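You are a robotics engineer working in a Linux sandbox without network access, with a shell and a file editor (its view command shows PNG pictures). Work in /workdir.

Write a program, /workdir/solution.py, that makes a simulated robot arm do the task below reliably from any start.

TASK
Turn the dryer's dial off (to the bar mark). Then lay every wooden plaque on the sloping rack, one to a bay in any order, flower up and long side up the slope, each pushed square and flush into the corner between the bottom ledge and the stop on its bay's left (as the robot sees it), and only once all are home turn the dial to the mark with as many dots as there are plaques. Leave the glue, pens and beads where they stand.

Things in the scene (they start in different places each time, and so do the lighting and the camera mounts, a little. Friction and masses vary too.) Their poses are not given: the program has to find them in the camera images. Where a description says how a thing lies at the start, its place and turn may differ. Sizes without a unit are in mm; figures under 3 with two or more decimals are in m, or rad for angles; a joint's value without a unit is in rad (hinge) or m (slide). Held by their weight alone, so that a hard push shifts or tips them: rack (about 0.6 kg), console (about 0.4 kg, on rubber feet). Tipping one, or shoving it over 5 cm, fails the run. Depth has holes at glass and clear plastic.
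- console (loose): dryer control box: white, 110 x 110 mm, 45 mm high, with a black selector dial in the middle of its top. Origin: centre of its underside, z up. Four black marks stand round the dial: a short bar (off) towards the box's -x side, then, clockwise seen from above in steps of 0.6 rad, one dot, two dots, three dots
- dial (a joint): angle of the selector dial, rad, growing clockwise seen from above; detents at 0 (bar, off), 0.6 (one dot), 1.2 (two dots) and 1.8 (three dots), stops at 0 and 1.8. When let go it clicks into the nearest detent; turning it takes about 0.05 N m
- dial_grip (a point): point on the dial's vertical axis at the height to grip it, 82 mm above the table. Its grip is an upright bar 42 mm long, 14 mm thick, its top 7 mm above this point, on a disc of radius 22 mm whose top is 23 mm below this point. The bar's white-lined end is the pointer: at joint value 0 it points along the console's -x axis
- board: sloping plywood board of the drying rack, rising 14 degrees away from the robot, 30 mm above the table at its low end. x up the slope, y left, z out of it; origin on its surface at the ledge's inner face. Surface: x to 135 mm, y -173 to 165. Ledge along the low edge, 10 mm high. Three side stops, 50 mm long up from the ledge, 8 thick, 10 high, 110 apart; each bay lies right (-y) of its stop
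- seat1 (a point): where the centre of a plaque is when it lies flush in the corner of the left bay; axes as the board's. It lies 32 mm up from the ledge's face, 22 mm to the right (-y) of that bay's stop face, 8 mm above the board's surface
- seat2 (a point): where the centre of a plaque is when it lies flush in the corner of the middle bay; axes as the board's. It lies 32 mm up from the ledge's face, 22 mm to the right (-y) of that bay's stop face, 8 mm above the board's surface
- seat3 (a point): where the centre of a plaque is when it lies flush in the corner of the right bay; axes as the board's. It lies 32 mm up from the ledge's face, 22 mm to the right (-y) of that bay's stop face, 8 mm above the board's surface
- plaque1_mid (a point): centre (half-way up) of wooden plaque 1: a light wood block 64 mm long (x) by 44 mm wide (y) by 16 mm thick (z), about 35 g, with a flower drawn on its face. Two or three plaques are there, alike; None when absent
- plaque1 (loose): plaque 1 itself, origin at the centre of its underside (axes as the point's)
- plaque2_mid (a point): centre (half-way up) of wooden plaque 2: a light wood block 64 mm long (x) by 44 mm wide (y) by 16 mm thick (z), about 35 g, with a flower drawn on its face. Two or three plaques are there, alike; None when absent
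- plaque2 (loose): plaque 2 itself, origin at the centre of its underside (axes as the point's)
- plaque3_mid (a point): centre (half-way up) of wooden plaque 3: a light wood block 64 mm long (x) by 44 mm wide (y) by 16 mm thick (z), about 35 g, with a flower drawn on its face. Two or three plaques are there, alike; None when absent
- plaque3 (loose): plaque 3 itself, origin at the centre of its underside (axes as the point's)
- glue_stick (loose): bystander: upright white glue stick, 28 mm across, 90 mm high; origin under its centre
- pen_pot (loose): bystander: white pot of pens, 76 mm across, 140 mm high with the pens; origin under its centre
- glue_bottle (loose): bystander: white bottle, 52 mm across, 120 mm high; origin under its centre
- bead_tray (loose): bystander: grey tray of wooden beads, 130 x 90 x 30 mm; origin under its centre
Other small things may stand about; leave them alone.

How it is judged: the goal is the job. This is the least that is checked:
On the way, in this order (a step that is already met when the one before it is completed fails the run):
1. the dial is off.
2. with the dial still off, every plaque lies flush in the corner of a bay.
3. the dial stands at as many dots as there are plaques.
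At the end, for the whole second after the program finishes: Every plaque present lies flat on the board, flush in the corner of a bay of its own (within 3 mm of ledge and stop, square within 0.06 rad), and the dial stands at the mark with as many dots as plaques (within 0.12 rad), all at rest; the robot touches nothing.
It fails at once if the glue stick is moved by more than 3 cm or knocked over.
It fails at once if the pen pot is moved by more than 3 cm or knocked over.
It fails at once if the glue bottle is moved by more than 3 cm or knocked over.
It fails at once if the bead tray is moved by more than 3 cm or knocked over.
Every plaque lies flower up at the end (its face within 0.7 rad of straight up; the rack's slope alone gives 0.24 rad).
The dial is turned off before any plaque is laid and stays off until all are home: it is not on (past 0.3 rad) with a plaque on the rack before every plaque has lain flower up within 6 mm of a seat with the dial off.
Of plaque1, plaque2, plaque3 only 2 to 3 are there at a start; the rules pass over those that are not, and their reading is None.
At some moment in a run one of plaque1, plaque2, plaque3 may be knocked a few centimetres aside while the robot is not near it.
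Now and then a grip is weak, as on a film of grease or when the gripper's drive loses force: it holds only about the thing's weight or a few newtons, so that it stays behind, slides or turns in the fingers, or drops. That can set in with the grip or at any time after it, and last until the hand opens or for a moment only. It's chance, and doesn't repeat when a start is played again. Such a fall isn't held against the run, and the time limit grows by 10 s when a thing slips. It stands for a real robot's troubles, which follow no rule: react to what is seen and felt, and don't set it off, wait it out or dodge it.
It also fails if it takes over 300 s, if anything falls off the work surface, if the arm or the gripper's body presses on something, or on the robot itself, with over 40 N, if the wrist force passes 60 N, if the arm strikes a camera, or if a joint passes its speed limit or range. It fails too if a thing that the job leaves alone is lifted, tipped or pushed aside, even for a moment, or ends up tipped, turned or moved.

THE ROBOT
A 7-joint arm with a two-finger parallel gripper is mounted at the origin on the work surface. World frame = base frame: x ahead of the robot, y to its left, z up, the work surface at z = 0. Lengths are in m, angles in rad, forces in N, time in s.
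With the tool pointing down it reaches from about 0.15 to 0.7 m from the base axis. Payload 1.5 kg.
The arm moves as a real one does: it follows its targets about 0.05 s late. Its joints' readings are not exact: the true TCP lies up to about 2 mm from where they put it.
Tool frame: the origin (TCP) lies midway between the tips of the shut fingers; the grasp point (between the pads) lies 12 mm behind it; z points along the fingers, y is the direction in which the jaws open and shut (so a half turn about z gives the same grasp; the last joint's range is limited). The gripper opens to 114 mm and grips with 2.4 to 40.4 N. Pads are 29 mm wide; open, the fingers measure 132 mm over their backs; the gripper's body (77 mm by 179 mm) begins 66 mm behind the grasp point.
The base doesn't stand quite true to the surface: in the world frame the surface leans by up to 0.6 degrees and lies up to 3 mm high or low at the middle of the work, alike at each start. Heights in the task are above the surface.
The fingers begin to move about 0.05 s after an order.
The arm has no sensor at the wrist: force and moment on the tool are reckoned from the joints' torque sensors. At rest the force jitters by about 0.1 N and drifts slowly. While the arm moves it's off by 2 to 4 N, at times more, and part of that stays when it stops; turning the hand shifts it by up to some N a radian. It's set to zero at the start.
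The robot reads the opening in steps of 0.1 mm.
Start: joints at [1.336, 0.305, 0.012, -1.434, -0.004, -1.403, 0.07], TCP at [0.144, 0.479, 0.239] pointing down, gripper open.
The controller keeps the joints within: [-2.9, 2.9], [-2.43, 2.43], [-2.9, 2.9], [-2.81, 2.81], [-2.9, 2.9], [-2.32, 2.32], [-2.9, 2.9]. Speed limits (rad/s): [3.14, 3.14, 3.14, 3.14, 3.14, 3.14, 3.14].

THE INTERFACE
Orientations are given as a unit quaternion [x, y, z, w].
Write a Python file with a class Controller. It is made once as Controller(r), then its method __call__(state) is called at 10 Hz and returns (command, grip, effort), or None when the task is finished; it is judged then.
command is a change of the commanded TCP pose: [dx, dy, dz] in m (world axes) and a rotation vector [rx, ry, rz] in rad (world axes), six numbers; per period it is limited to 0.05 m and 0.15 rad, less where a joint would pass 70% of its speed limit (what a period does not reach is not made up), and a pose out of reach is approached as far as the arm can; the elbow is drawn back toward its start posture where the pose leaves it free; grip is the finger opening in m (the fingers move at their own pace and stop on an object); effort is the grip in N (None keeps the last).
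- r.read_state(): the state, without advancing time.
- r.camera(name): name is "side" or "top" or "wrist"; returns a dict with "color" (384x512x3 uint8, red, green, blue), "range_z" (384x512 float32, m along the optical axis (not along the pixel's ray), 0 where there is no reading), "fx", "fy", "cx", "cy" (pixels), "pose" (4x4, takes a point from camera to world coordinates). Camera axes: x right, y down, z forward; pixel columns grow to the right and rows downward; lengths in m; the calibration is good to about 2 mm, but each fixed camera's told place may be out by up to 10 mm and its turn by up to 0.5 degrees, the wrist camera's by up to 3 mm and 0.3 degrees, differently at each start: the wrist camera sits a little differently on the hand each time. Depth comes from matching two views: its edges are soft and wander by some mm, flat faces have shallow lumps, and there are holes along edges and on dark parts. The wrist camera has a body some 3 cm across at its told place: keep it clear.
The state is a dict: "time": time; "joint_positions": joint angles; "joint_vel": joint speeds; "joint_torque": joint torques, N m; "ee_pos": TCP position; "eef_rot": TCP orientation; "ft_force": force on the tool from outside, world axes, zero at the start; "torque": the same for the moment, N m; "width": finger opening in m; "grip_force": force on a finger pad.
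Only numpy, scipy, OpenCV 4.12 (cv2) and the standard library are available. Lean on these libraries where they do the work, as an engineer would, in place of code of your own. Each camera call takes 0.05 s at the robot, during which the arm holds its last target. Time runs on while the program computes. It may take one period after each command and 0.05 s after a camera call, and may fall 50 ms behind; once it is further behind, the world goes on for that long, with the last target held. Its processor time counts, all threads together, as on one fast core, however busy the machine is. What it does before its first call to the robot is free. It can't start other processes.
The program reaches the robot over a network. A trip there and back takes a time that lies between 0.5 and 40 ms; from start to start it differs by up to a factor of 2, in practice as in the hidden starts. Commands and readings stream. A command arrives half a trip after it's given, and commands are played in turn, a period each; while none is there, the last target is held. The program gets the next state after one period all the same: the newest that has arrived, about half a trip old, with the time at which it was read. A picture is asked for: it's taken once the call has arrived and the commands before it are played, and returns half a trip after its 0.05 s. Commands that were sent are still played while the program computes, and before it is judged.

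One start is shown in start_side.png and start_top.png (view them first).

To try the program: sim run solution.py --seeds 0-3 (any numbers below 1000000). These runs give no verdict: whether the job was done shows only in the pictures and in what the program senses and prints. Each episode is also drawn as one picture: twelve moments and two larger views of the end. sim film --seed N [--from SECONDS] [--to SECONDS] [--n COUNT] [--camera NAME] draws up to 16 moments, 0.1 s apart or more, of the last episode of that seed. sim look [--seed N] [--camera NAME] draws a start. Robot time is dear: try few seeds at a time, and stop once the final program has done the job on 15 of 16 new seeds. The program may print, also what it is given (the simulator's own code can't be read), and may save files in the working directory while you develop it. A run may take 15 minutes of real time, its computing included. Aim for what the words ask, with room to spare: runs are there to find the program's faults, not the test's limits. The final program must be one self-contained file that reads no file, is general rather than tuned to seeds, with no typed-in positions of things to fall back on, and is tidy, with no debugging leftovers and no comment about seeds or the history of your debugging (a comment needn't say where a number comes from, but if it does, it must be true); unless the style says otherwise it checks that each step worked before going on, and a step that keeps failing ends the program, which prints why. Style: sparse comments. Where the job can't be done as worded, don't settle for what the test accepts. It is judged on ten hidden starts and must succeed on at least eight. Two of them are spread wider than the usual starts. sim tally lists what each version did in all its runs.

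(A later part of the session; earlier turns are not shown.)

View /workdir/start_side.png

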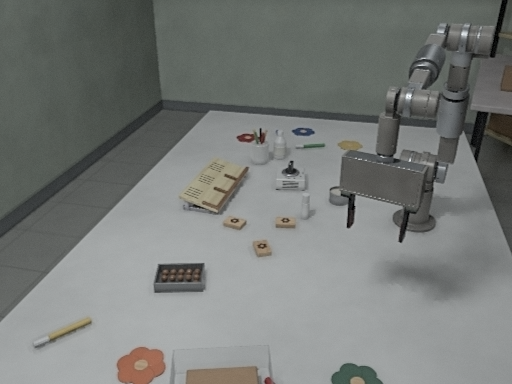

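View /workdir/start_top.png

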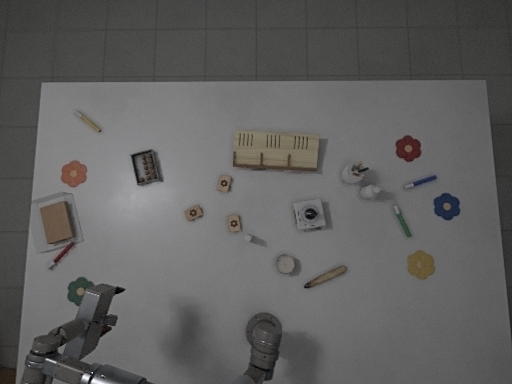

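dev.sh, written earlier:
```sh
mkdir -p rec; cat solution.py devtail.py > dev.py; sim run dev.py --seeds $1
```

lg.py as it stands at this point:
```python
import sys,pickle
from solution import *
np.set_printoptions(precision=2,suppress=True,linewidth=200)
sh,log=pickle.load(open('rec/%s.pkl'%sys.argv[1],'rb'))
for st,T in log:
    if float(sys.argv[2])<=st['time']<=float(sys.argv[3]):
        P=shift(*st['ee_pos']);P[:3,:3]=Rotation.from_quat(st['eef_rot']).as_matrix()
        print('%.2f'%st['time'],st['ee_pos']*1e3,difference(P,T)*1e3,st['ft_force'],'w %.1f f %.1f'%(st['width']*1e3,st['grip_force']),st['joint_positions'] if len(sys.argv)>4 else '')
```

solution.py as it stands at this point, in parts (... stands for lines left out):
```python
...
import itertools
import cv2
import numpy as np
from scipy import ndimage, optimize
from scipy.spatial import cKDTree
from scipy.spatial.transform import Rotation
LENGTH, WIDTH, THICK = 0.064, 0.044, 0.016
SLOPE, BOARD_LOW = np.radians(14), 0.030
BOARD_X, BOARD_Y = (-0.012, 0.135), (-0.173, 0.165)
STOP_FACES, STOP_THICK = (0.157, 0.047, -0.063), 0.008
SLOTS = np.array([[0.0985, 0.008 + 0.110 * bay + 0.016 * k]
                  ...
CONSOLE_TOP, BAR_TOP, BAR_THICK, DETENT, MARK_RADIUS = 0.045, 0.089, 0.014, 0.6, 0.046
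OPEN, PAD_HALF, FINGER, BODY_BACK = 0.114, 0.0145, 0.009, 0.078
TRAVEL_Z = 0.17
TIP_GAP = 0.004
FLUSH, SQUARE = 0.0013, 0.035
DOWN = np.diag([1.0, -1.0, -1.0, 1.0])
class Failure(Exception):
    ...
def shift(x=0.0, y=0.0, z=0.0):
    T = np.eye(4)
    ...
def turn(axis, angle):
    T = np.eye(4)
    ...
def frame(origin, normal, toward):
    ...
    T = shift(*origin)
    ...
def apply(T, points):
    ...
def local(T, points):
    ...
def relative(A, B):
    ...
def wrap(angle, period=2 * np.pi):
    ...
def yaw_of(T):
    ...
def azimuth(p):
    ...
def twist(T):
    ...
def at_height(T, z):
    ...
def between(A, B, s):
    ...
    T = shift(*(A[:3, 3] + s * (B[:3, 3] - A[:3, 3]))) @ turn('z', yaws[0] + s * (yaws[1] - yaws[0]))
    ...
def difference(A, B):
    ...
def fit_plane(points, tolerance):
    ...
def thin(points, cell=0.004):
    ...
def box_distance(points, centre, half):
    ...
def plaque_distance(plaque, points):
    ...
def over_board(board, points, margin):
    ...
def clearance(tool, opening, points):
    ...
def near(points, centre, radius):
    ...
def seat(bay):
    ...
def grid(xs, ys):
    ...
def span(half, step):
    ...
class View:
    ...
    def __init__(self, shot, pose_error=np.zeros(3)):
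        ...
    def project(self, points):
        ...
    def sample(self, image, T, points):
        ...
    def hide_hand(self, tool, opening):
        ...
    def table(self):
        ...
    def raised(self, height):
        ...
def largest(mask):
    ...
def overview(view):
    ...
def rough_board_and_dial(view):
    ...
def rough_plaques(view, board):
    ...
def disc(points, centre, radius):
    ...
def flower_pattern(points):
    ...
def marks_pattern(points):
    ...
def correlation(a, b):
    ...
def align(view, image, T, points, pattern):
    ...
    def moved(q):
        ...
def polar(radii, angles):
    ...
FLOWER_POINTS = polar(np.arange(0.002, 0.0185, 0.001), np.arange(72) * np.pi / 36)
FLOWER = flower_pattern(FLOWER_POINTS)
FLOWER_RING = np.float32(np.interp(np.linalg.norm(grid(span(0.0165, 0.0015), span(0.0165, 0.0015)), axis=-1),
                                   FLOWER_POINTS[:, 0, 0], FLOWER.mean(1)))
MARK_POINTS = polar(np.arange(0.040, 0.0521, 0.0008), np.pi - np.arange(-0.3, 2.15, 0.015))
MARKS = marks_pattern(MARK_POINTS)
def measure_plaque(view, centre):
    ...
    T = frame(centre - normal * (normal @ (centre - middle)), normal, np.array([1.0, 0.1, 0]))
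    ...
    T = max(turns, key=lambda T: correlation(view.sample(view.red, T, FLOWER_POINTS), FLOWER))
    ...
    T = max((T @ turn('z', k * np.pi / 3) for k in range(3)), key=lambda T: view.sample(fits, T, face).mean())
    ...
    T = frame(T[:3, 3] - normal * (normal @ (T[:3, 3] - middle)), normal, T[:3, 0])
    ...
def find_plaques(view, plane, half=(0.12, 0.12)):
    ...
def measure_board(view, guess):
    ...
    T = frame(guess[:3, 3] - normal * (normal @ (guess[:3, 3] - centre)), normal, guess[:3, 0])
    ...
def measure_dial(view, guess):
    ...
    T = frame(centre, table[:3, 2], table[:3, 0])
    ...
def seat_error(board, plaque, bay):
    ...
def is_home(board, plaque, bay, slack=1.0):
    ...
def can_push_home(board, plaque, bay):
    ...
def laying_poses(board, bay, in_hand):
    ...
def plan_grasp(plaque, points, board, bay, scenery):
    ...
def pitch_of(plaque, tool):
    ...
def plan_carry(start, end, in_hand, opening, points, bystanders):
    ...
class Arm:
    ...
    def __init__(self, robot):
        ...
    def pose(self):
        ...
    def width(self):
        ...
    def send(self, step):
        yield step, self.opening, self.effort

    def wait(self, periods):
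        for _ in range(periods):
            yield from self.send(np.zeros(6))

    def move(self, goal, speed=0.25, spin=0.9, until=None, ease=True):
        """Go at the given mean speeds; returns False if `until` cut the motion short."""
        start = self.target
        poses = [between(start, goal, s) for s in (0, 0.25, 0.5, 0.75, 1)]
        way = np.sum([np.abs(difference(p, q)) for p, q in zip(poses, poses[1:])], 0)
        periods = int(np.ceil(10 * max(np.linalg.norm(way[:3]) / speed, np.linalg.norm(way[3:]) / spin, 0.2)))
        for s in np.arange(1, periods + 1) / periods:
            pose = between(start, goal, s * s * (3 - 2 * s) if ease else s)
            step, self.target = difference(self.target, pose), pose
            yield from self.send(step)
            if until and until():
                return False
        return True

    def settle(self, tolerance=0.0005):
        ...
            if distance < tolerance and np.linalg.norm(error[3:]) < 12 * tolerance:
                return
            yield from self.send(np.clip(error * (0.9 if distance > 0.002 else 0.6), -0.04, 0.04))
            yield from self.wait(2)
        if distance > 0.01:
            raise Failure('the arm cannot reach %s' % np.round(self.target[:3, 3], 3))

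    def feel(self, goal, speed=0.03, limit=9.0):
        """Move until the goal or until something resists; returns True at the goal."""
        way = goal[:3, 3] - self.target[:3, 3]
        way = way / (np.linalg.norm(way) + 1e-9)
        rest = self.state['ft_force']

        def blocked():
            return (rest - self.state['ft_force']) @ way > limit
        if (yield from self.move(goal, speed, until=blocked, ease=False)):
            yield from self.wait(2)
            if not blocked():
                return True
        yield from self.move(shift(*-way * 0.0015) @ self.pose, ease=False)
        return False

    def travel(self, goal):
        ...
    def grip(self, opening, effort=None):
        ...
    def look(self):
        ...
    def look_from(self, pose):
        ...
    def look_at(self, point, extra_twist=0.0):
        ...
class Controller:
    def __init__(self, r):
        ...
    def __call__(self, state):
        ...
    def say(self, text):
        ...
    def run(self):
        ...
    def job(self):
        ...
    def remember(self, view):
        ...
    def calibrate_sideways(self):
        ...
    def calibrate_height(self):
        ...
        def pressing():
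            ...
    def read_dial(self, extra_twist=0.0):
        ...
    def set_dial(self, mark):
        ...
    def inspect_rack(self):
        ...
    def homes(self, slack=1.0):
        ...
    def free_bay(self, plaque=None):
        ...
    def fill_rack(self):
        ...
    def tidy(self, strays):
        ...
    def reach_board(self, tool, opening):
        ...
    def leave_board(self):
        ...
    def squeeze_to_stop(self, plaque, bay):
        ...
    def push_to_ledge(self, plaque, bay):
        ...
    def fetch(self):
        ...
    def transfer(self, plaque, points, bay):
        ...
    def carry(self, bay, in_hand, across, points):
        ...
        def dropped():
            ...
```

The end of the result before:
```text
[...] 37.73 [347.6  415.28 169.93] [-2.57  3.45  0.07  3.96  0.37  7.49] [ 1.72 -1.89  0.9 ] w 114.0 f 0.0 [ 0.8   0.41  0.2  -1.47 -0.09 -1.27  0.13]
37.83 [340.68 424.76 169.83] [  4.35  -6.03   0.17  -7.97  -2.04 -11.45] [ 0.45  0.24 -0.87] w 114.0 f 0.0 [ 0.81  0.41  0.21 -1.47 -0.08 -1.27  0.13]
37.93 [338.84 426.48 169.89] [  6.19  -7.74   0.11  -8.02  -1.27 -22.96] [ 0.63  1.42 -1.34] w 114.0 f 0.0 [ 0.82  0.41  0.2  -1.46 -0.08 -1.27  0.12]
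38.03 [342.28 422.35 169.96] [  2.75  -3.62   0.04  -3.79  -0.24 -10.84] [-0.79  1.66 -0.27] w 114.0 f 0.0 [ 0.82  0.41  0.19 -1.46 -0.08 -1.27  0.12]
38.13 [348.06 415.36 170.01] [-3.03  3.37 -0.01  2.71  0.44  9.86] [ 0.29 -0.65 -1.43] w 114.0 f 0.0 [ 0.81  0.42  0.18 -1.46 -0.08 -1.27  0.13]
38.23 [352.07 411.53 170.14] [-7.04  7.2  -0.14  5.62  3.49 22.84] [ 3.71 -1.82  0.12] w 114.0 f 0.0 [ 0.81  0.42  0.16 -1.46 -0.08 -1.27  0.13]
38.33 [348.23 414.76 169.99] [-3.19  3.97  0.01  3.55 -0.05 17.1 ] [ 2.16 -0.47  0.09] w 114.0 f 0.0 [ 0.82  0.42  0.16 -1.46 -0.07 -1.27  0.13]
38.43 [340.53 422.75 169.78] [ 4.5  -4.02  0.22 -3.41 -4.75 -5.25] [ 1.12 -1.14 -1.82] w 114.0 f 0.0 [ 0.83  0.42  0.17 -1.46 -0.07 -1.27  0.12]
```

```bash
cd /workdir; python3 - <<'E'
s=open('solution.py').read()
a=s.index("    def move(self"); b=s.index("    def feel(self")
s=s[:a]+'''    def move(self, goal, speed=0.25, spin=0.75, until=None, ease=True):
        """Go at the given mean speeds; returns False if `until` cut the motion short."""
        start = self.target
        poses = [between(start, goal, s) for s in (0, 0.25, 0.5, 0.75, 1)]
        way = np.sum([np.abs(difference(p, q)) for p, q in zip(poses, poses[1:])], 0)
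        distance, angle = np.linalg.norm(way[:3]), np.linalg.norm(way[3:])
        periods = int(np.ceil(10 * max(distance / speed, angle / spin, 3.4 * np.sqrt(distance) * ease, 0.1)))
        for s in np.arange(1, periods + 1) / periods:
            pose = between(start, goal, s ** 3 * (10 - 15 * s + 6 * s * s) if ease else s)
            step, self.target = difference(self.target, pose), pose
            yield from self.send(step)
            if until and until():
                return False
        return True

    def settle(self, tolerance=0.0007):
        """Let the arm stop swinging, then trim the command until it stands at its target."""
        for _ in range(4):
            errors = []
            while len(errors) < 3 or (np.ptp(errors[-3:], axis=0)[:3].max() > 0.0004 and len(errors) < 15):
                yield from self.wait(1)
                errors.append(difference(self.pose, self.target))
            error = np.mean(errors[-3:], 0)
            distance = np.linalg.norm(error[:3])
            if distance < tolerance and np.linalg.norm(error[3:]) < 12 * tolerance:
                return
            for _ in range(4):
                yield from self.send(np.clip(error * 0.2, -0.005, 0.005))
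        if distance > 0.01:
            raise Failure('the arm cannot reach %s' % np.round(self.target[:3, 3], 3))

'''+s[b:]
open('solution.py','w').write(s)
E
bash dev.sh 0
```

```text
seed 0: ran (211.82 s, 2.58 s of it while the program computed)
  peaks (forces smoothed over 0.04 s; joint_speed as a share of its limit): {'wrist_N': 7.06, 'joint_speed': 0.52}
  printed:
          rack [-7.8 -0.   4. ] -0.0109 []
     21.8 s: dial reads 1.19, wanted 0.00
     34.0 s: dial reads 0.04, wanted 0.00
          rack [1.2 0.1 0. ] -0.0007 []
          rack [ 0.8 -0.1 -2.5] -0.0002 []
     49.0 s: plaque at [0.367 0.456] goes to bay 3, held across 44 mm with 6.0 mm of room
     62.0 s: in hand 0 [0. 0. 4.]
          rack [0.1 0.1 0. ] -0.001 [(2, 4.2, 16.0, 0.6)]
     68.6 s: bay 3: 4.2 mm from the ledge, 16.0 mm from the stop, skew 0.001
     73.8 s: plaque and stop together measure 51.9 mm
          rack [-0.1 -0.   0. ] 0.0002 [(2, 2.6, -0.2, 6.1)]
     78.3 s: bay 3: 2.6 mm from the ledge, -0.2 mm from the stop, skew 0.006
          rack [-1.7  0.8  0.4] -0.0091 [(2, 1.1, -0.1, 2.2)]
     91.1 s: plaque at [0.641 0.214] goes to bay 2, held across 44 mm with 6.0 mm of room
    102.8 s: in hand 0 [0. 0. 4.]
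          rack [ 0.2 -0.  -0. ] 0.0001 [(2, 0.7, -0.3, 2.3), (1, 2.8, 15.8, 2.6)]
    108.7 s: bay 2: 2.8 mm from the ledge, 15.8 mm from the stop, skew 0.003
    113.4 s: plaque and stop together measure 51.9 mm
          rack [-0.1  0.1  0.1] -0.0004 [(2, 0.9, -0.2, -0.0), (1, 1.8, 0.2, -1.6)]
    117.5 s: bay 2: 1.8 mm from the ledge, 0.2 mm from the stop, skew -0.002
          rack [-2.3 -0.4  0.4] 0.0046 [(2, 1.1, -0.2, 1.5), (1, 0.9, 0.2, -1.5)]
    129.6 s: plaque at [0.545 0.165] goes to bay 1, held across 44 mm with 6.0 mm of room
    138.5 s: in hand 0 [0. 0. 4.]
          rack [0.3 0.  0.1] 0.0002 [(2, 0.9, -0.2, 1.8), (1, 0.6, 0.1, -0.2), (0, 3.7, 15.7, -5.7)]
    145.9 s: bay 1: 3.7 mm from the ledge, 15.7 mm from the stop, skew -0.006
    151.0 s: plaque and stop together measure 51.9 mm
          rack [-0.1  0.2 -0.1] -0.0007 [(2, 0.9, -0.3, 1.6), (1, 0.7, 0.2, 1.6), (0, 1.9, 0.5, -3.1)]
    155.5 s: bay 1: 1.9 mm from the ledge, 0.5 mm from the stop, skew -0.003
          rack [-0.7 -0.6  0.2] 0.0082 [(2, 0.9, -0.4, -3.2), (1, 0.6, 0.2, 0.7), (0, 0.6, 0.4, 0.7)]
    168.2 s: dial reads 0.04, wanted 1.80
    181.4 s: dial reads 0.04, wanted 1.80
    194.5 s: dial reads 0.03, wanted 1.80
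    208.0 s: dial reads 1.76, wanted 1.80
          rack [-0.   0.1  0. ] -0.0005 [(2, 0.9, -0.2, -0.2), (1, 0.7, 0.3, 2.8), (0, 0.5, 0.4, -2.9)]
    210.2 s: done: 3 plaques are home
    rec/001.pkl cam [ 0.1  1.7 -1.8]
seed 0 drawn, picture: /workdir/pics/film_5_0.png
1 run
```

```bash
cd /workdir; python3 lg.py 001 168 182 j | awk 'NR%2==0'; cat > sv.py <<'E'
import sys,pickle
from solution import *
sh,log=pickle.load(open('rec/%s.pkl'%sys.argv[1],'rb'))
ims=[]
for t in sys.argv[2:]:
    n,c,st,e,b=min(sh,key=lambda s:abs(s[2]['time']-float(t)))
    im=c['color'][...,::-1].copy()
    if n=='wrist':
        v=View(c,e);P=shift(*st['ee_pos']);P[:3,:3]=Rotation.from_quat(st['eef_rot']).as_matrix();v.hide_hand(P,st['width']);im[~v.valid,0]=140
    cv2.putText(im,'%.1f'%st['time'],(5,20),0,.7,(0,0,255),2);ims.append(cv2.resize(im,None,fx=1.3,fy=1.3))
while len(ims)%3: ims.append(ims[0]*0)
cv2.imwrite('m.png',np.vstack([np.hstack(ims[i:i+3]) for i in range(0,len(ims),3)]))
E
python3 sv.py 001 62 138.5 168 208 210 52
```

View /workdir/m.png

```text
168.15 [ 344.98 -193.34  170.21] [-0.24  0.09 -0.21  0.21  0.52  0.17] [ 3.09 -4.   -1.27] w 114.0 f 0.0 [-0.29  0.14 -0.15 -1.84  0.02 -1.16  0.06]
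168.57 [ 344.88 -193.65  170.04] [ 4.38 -2.2  -0.04 -0.49 -2.37  8.11] [ 0.83 -2.51 -0.5 ] w 102.6 f 0.0 [-0.3   0.14 -0.14 -1.84  0.02 -1.17  0.05]
168.77 [ 360.06 -202.26  170.58] [ 6.49 -3.53 -0.58  1.84  0.05 17.59] [ 0.91 -4.83 -0.96] w 80.3 f 0.0 [-0.32  0.18 -0.13 -1.79  0.03 -1.17  0.  ]
168.97 [ 380.78 -214.18  170.35] [ 3.06 -1.56 -0.35  4.72  5.88 13.23] [ 2.09 -4.27 -0.54] w 57.7 f 0.0 [-0.35  0.23 -0.11 -1.73  0.04 -1.18 -0.07]
169.17 [ 388.35 -218.73  170.19] [ 0.01  0.39 -0.19  1.6   2.43  1.44] [ 2.95 -3.25 -0.67] w 36.4 f 0.0 [-0.36  0.25 -0.1  -1.71  0.04 -1.19 -0.1 ]
169.37 [ 388.78 -218.19  170.07] [-0.43 -0.14 -0.87 -0.12  1.6  -0.71] [ 2.21 -4.06 -2.19] w 34.1 f 0.0 [-0.37  0.25 -0.09 -1.71  0.04 -1.19 -0.1 ]
169.57 [ 390.67 -219.09  162.54] [-2.32  0.75 -6.97  2.3   5.34 -1.04] [ 2.03 -3.86  0.69] w 34.0 f 0.0 [-0.37  0.26 -0.09 -1.72  0.04 -1.17 -0.1 ]
169.77 [ 389.82 -219.16  137.16] [-1.46  0.83 -8.63  2.33  2.75  0.01] [ 1.91 -3.56 -1.17] w 34.0 f 0.0 [-0.37  0.28 -0.09 -1.76  0.04 -1.1  -0.1 ]
169.97 [ 389.4  -218.86  111.84] [-1.05  0.52 -5.34  1.39  1.34 -0.08] [ 1.89 -4.34 -0.09] w 34.0 f 0.0 [-0.38  0.31 -0.08 -1.8   0.04 -1.04 -0.1 ]
170.17 [ 388.76 -218.5   101.75] [-0.4   0.17 -0.5   0.43  0.29 -0.05] [ 2.03 -3.24 -1.31] w 34.0 f 0.0 [-0.38  0.32 -0.08 -1.81  0.04 -1.01 -0.1 ]
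170.37 [ 388.92 -218.38  101.31] [-0.57  0.05 -0.06  0.03  1.05 -0.32] [ 3.61 -3.92  0.31] w 34.0 f 0.0 [-0.38  0.32 -0.08 -1.82  0.04 -1.01 -0.1 ]
170.57 [ 388.88 -218.38  100.1 ] [-0.53  0.09 -2.35  0.29  1.55 -0.33] [ 3.74 -4.96 -0.86] w 34.0 f 0.0 [-0.38  0.32 -0.08 -1.82  0.04 -1.01 -0.1 ]
170.77 [ 388.58 -218.19   92.95] [-0.21 -0.02 -2.2   0.13  0.81 -0.17] [ 3.02 -2.63 -0.45] w 34.0 f 0.0 [-0.39  0.33 -0.07 -1.83  0.04 -0.99 -0.1 ]
170.97 [ 388.51 -218.2    85.79] [-0.14  0.07 -2.04  0.29  0.34 -0.11] [ 3.09 -3.64  0.01] w 34.0 f 0.0 [-0.39  0.34 -0.07 -1.84  0.04 -0.97 -0.1 ]
171.17 [ 388.47 -218.22   78.73] [-0.09  0.17 -1.98  0.56  0.05 -0.04] [ 1.92 -4.21 -0.19] w 34.0 f 0.0 [-0.39  0.35 -0.07 -1.85  0.04 -0.95 -0.1 ]
171.37 [ 388.12 -217.85   73.08] [ 0.26 -0.16  0.17 -0.33 -1.08  0.23] [ 2.33 -4.07 -0.08] w 34.0 f 0.0 [-0.39  0.36 -0.07 -1.86  0.04 -0.94 -0.1 ]
171.57 [ 388.51 -217.94   73.07] [-0.13 -0.07  0.18 -0.23 -0.05  0.05] [ 2.05 -4.12 -0.31] w 34.0 f 0.0 [-0.39  0.36 -0.07 -1.86  0.04 -0.94 -0.1 ]
171.77 [ 388.65 -217.83   73.01] [-0.27 -0.18  0.24 -0.66  0.15 -0.15] [ 2.45 -4.21 -0.67] w 34.0 f 0.0 [-0.39  0.36 -0.07 -1.86  0.04 -0.94 -0.1 ]
171.97 [ 388.56 -217.93   72.92] [-0.18 -0.08  0.33 -0.43 -0.29 -0.05] [ 2.44 -4.4  -0.12] w 22.6 f 0.0 [-0.39  0.36 -0.06 -1.86  0.04 -0.94 -0.1 ]
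172.17 [ 388.57 -217.74   72.85] [-0.19 -0.27  0.4  -0.64 -0.66  2.52] [ 1.01 -3.62  0.83] w 14.0 f 15.0 [-0.39  0.36 -0.06 -1.86  0.04 -0.94 -0.1 ]
172.37 [ 388.57 -217.74   72.85] [-0.19 -0.27  0.4  -0.73 -0.79 -1.89] [ 1.3  -3.86  1.21] w 14.0 f 15.0 [-0.39  0.36 -0.06 -1.86  0.04 -0.94 -0.1 ]
172.57 [ 388.57 -217.74   72.85] [ -0.19  -0.27   0.4   -0.75  -0.72 -16.47] [ 2.37 -3.26  0.71] w 14.0 f 15.0 [-0.39  0.36 -0.06 -1.86  0.04 -0.94 -0.09]
172.77 [ 387.78 -217.9    72.94] [  0.6   -0.11   0.32  -0.54  -0.76 -22.77] [ 1.41 -5.17 -5.11] w 14.0 f 15.0 [-0.39  0.36 -0.07 -1.86  0.04 -0.94 -0.03]
172.97 [ 386.81 -217.59   73.43] [  1.57  -0.42  -0.18  -0.78  -0.46 -32.35] [ 2.69 -4.21 -4.15] w 14.0 f 15.0 [-0.37  0.36 -0.09 -1.86  0.05 -0.94  0.06]
173.17 [ 385.52 -216.99   72.89] [  2.86  -1.02   0.36  -1.56  -1.86 -45.52] [ 1.44 -4.31 -3.74] w 14.0 f 15.0 [-0.35  0.36 -0.11 -1.86  0.06 -0.94  0.18]
173.37 [ 385.37 -216.91   72.89] [  3.01  -1.1    0.36  -1.56  -1.69 -54.5 ] [ 1.9  -6.69 -1.45] w 14.0 f 15.0 [-0.33  0.36 -0.14 -1.85  0.07 -0.94  0.34]
173.57 [ 385.65 -216.97   72.88] [  2.74  -1.04   0.37  -1.24  -0.81 -60.22] [ 1.23 -6.74 -2.65] w 14.0 f 15.0 [-0.3   0.37 -0.18 -1.85  0.09 -0.94  0.53]
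173.77 [ 385.82 -216.77   72.89] [  2.56  -1.24   0.37  -1.47  -0.49 -62.5 ] [ 0.66 -6.99 -3.74] w 14.0 f 15.0 [-0.27  0.38 -0.21 -1.84  0.11 -0.94  0.73]
173.97 [ 385.95 -216.79   72.89] [  2.43  -1.23   0.36  -1.24  -0.3  -60.49] [-0.04 -7.12 -2.21] w 14.0 f 15.0 [-0.25  0.39 -0.25 -1.83  0.12 -0.94  0.93]
174.17 [ 385.97 -216.75   72.89] [  2.41  -1.26   0.36  -1.29  -0.43 -54.58] [-1.23 -7.15 -3.82] w 14.0 f 15.0 [-0.23  0.39 -0.27 -1.83  0.14 -0.94  1.12]
174.37 [ 386.19 -216.93   72.91] [  2.19  -1.08   0.34  -0.8   -0.07 -45.96] [-0.52 -6.13 -3.06] w 14.0 f 15.0 [-0.21  0.4  -0.3  -1.82  0.15 -0.94  1.28]
174.57 [ 386.38 -216.94   72.96] [  2.    -1.08   0.3   -0.72   0.14 -35.43] [-3.01 -7.7  -3.14] w 14.0 f 15.0 [-0.21  0.4  -0.31 -1.82  0.16 -0.95  1.41]
174.77 [ 386.47 -216.94   72.99] [  1.91  -1.07   0.26  -0.58   0.1  -23.94] [-3.02 -7.16 -3.49] w 14.0 f 15.0 [-0.2   0.4  -0.31 -1.82  0.16 -0.95  1.51]
174.97 [ 386.67 -217.     73.02] [  1.71  -1.01   0.23  -1.    -0.72 -10.53] [-1.91 -6.11 -2.33] w 14.0 f 15.0 [-0.21  0.4  -0.31 -1.82  0.16 -0.95  1.57]
175.17 [ 387.62 -217.09   72.84] [ 0.76 -0.93  0.41 -1.4  -3.12 -3.43] [-2.17 -6.22  1.48] w 14.0 f 15.0 [-0.22  0.4  -0.29 -1.82  0.15 -0.95  1.59]
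175.37 [ 387.78 -217.2    72.96] [ 0.6  -0.81  0.29 -2.55 -5.46 -0.8 ] [-4.36 -5.11  0.46] w 14.0 f 15.0 [-0.23  0.4  -0.28 -1.82  0.14 -0.95  1.61]
175.57 [ 390.1  -219.67   72.91] [-1.72  1.66  0.34  3.57  2.39  0.61] [-2.55 -6.62 -4.95] w 14.0 f 15.0 [-0.24  0.4  -0.26 -1.82  0.13 -0.94  1.61]
175.77 [ 389.19 -219.06   73.81] [-0.81  1.05 -0.56  1.9   1.58  2.79] [-3.05 -5.64 -0.8 ] w 25.3 f 0.0 [-0.25  0.39 -0.25 -1.82  0.13 -0.94  1.62]
175.97 [ 388.75 -218.36   73.68] [-0.37  0.35 -0.43  0.81  0.63  1.17] [-3.52 -5.76 -1.28] w 33.9 f 0.0 [-0.26  0.39 -0.23 -1.83  0.12 -0.94  1.63]
176.17 [ 388.59 -218.09   73.79] [-0.21  0.07  0.28  0.43  0.07  0.43] [-2.58 -6.6   0.32] w 34.0 f 0.0 [-0.27  0.38 -0.22 -1.83  0.11 -0.94  1.63]
176.37 [ 385.15 -216.42   80.34] [ 3.22 -1.74  5.79 -3.88 -7.85  0.54] [-2.91 -7.75 -0.95] w 34.0 f 0.0 [-0.28  0.37 -0.21 -1.82  0.1  -0.97  1.64]
176.57 [ 388.47 -218.42   98.86] [-0.12  0.06  4.32  1.06  1.19  0.24] [-3.08 -5.94 -0.38] w 34.0 f 0.0 [-0.29  0.35 -0.2  -1.8   0.09 -1.01  1.65]
176.77 [ 388.61 -218.5   108.22] [-0.27  0.08  0.03  0.8   1.01  0.08] [-3.33 -5.19 -0.75] w 34.0 f 0.0 [-0.29  0.33 -0.19 -1.79  0.08 -1.03  1.66]
176.97 [ 388.07 -218.12  110.4 ] [ 0.27 -0.29  2.57 -0.46 -1.45  0.06] [-3.13 -6.56 -2.93] w 34.0 f 0.0 [-0.3   0.33 -0.18 -1.79  0.08 -1.04  1.66]
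177.17 [ 388.31 -218.3   126.35] [ 0.04 -0.12  6.39 -0.16 -0.95  0.06] [-3.17 -6.81 -2.42] w 34.0 f 0.0 [-0.31  0.31 -0.17 -1.76  0.07 -1.08  1.67]
177.37 [ 388.75 -218.59  151.36] [-0.4   0.18  5.68  0.79  0.99  0.07] [-3.87 -5.9  -1.55] w 34.0 f 0.0 [-0.31  0.28 -0.16 -1.73  0.06 -1.14  1.68]
177.57 [ 388.65 -218.53  167.91] [-0.3   0.12  1.37  0.77  1.03  0.05] [-3.21 -6.23  0.17] w 34.0 f 0.0 [-0.32  0.26 -0.16 -1.7   0.05 -1.19  1.69]
177.77 [ 388.33 -218.27  170.22] [-0.02 -0.12 -0.22 -0.14 -0.75  0.65] [-3.94 -6.43 -1.18] w 34.0 f 0.0 [-0.33  0.26 -0.15 -1.7   0.05 -1.2   1.69]
177.97 [ 388.99 -218.55  171.1 ] [-1.42  0.59 -1.1   0.9   1.29 12.08] [-2.73 -7.74 -1.05] w 34.0 f 0.0 [-0.33  0.25 -0.14 -1.7   0.05 -1.2   1.67]
178.17 [ 387.88 -217.86  171.33] [-2.67  1.26 -1.33  1.92  3.7  33.23] [-2.85 -6.05 -0.96] w 34.0 f 0.0 [-0.35  0.25 -0.12 -1.71  0.04 -1.19  1.61]
178.37 [ 384.28 -215.78  171.36] [-3.29  1.62 -1.36  1.94  4.12 54.25] [-1.99 -7.57  0.07] w 34.0 f 0.0 [-0.36  0.23 -0.1  -1.72  0.03 -1.19  1.48]
178.57 [ 378.86 -212.65  171.4 ] [-3.69  1.85 -1.4   1.78  4.19 69.97] [-1.92 -7.2   0.33] w 34.0 f 0.0 [-0.38  0.22 -0.07 -1.74  0.02 -1.19  1.29]
178.77 [ 372.26 -208.82  171.45] [-3.92  1.97 -1.45  1.72  4.31 78.62] [-0.6  -7.64 -1.05] w 34.0 f 0.0 [-0.4   0.19 -0.04 -1.77  0.01 -1.18  1.04]
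178.97 [ 365.22 -204.74  171.52] [-3.91  1.96 -1.52  1.77  4.44 74.95] [-0.36 -5.94 -0.77] w 34.0 f 0.0 [-0.42  0.17 -0.01 -1.79  0.   -1.17  0.78]
179.17 [ 358.54 -200.88  171.58] [-3.65  1.81 -1.58  1.86  4.49 62.72] [ 1.42 -6.07 -1.17] w 34.0 f 0.0 [-0.43  0.15  0.01 -1.82 -0.   -1.17  0.53]
179.37 [ 352.88 -197.63  171.63] [-3.07  1.5  -1.63  1.79  4.14 46.82] [ 1.17 -5.03 -0.88] w 34.0 f 0.0 [-0.44  0.13  0.02 -1.84 -0.   -1.17  0.32]
179.57 [ 348.81 -195.34  171.66] [-2.28  1.1  -1.66  1.58  3.46 27.52] [ 2.39 -4.76 -0.22] w 34.0 f 0.0 [-0.45  0.12  0.02 -1.85 -0.   -1.16  0.18]
179.77 [ 346.62 -194.3   171.58] [-1.58  0.93 -1.58  1.7   2.75  9.35] [ 2.92 -5.58 -0.44] w 34.0 f 0.0 [-0.45  0.12  0.02 -1.86 -0.   -1.16  0.11]
179.97 [ 345.33 -193.79  170.8 ] [-0.54  0.56 -0.8   1.18  1.29 -0.12] [ 2.94 -5.55 -0.4 ] w 34.0 f 0.0 [-0.44  0.12  0.02 -1.86 -0.   -1.16  0.09]
180.17 [ 345.03 -193.45  170.78] [-0.24  0.22 -0.78  0.95  1.56 -0.36] [ 1.77 -4.87 -0.59] w 45.4 f 0.0 [-0.43  0.12  0.01 -1.86 -0.   -1.16  0.09]
180.37 [ 344.8  -193.16  170.81] [-0.01 -0.07 -0.81  0.87  1.72 -0.32] [ 2.93 -4.61 -0.45] w 67.7 f 0.0 [-0.43  0.12  0.   -1.86 -0.   -1.16  0.08]
180.57 [ 344.51 -193.    170.72] [ 0.27 -0.23 -0.72  0.73  1.5  -0.24] [ 3.44 -5.74 -1.19] w 90.3 f 0.0 [-0.42  0.12 -0.   -1.86  0.   -1.16  0.08]
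180.77 [ 344.17 -192.84  169.89] [ 0.62 -0.4   0.11 -0.23 -0.49 -0.15] [ 2.01 -6.33  0.17] w 111.6 f 0.0 [-0.42  0.12 -0.01 -1.86  0.   -1.16  0.08]
180.97 [ 343.86 -192.72  169.33] [ 0.93 -0.52  0.67 -0.86 -1.85 -0.05] [ 1.11 -6.09 -0.1 ] w 113.9 f 0.0 [-0.42  0.12 -0.01 -1.86  0.   -1.16  0.08]
181.17 [ 344.44 -192.99  169.72] [ 0.35 -0.24  0.28 -0.39 -0.82 -0.02] [ 1.18 -5.58 -0.01] w 114.0 f 0.0 [-0.41  0.12 -0.02 -1.86  0.   -1.16  0.08]
181.37 [ 344.77 -193.14  169.98] [ 0.02 -0.09  0.02 -0.08 -0.12 -0.01] [ 0.03 -5.15 -0.19] w 114.0 f 0.0 [-0.41  0.12 -0.02 -1.86  0.   -1.16  0.08]
181.78 [ 345.09 -193.31  170.12] [ 0.03 -0.12 -0.12  0.06  0.23  5.57] [ 1.41 -5.05 -0.59] w 102.6 f 0.0 [-0.41  0.12 -0.02 -1.86  0.   -1.16  0.07]
181.98 [ 346.48 -194.    170.11] [ 0.54 -0.59 -0.11  0.14 -0.13 26.38] [ 1.11 -3.62  0.11] w 80.3 f 0.0 [-0.4   0.13 -0.02 -1.85  0.   -1.16  0.03]
```

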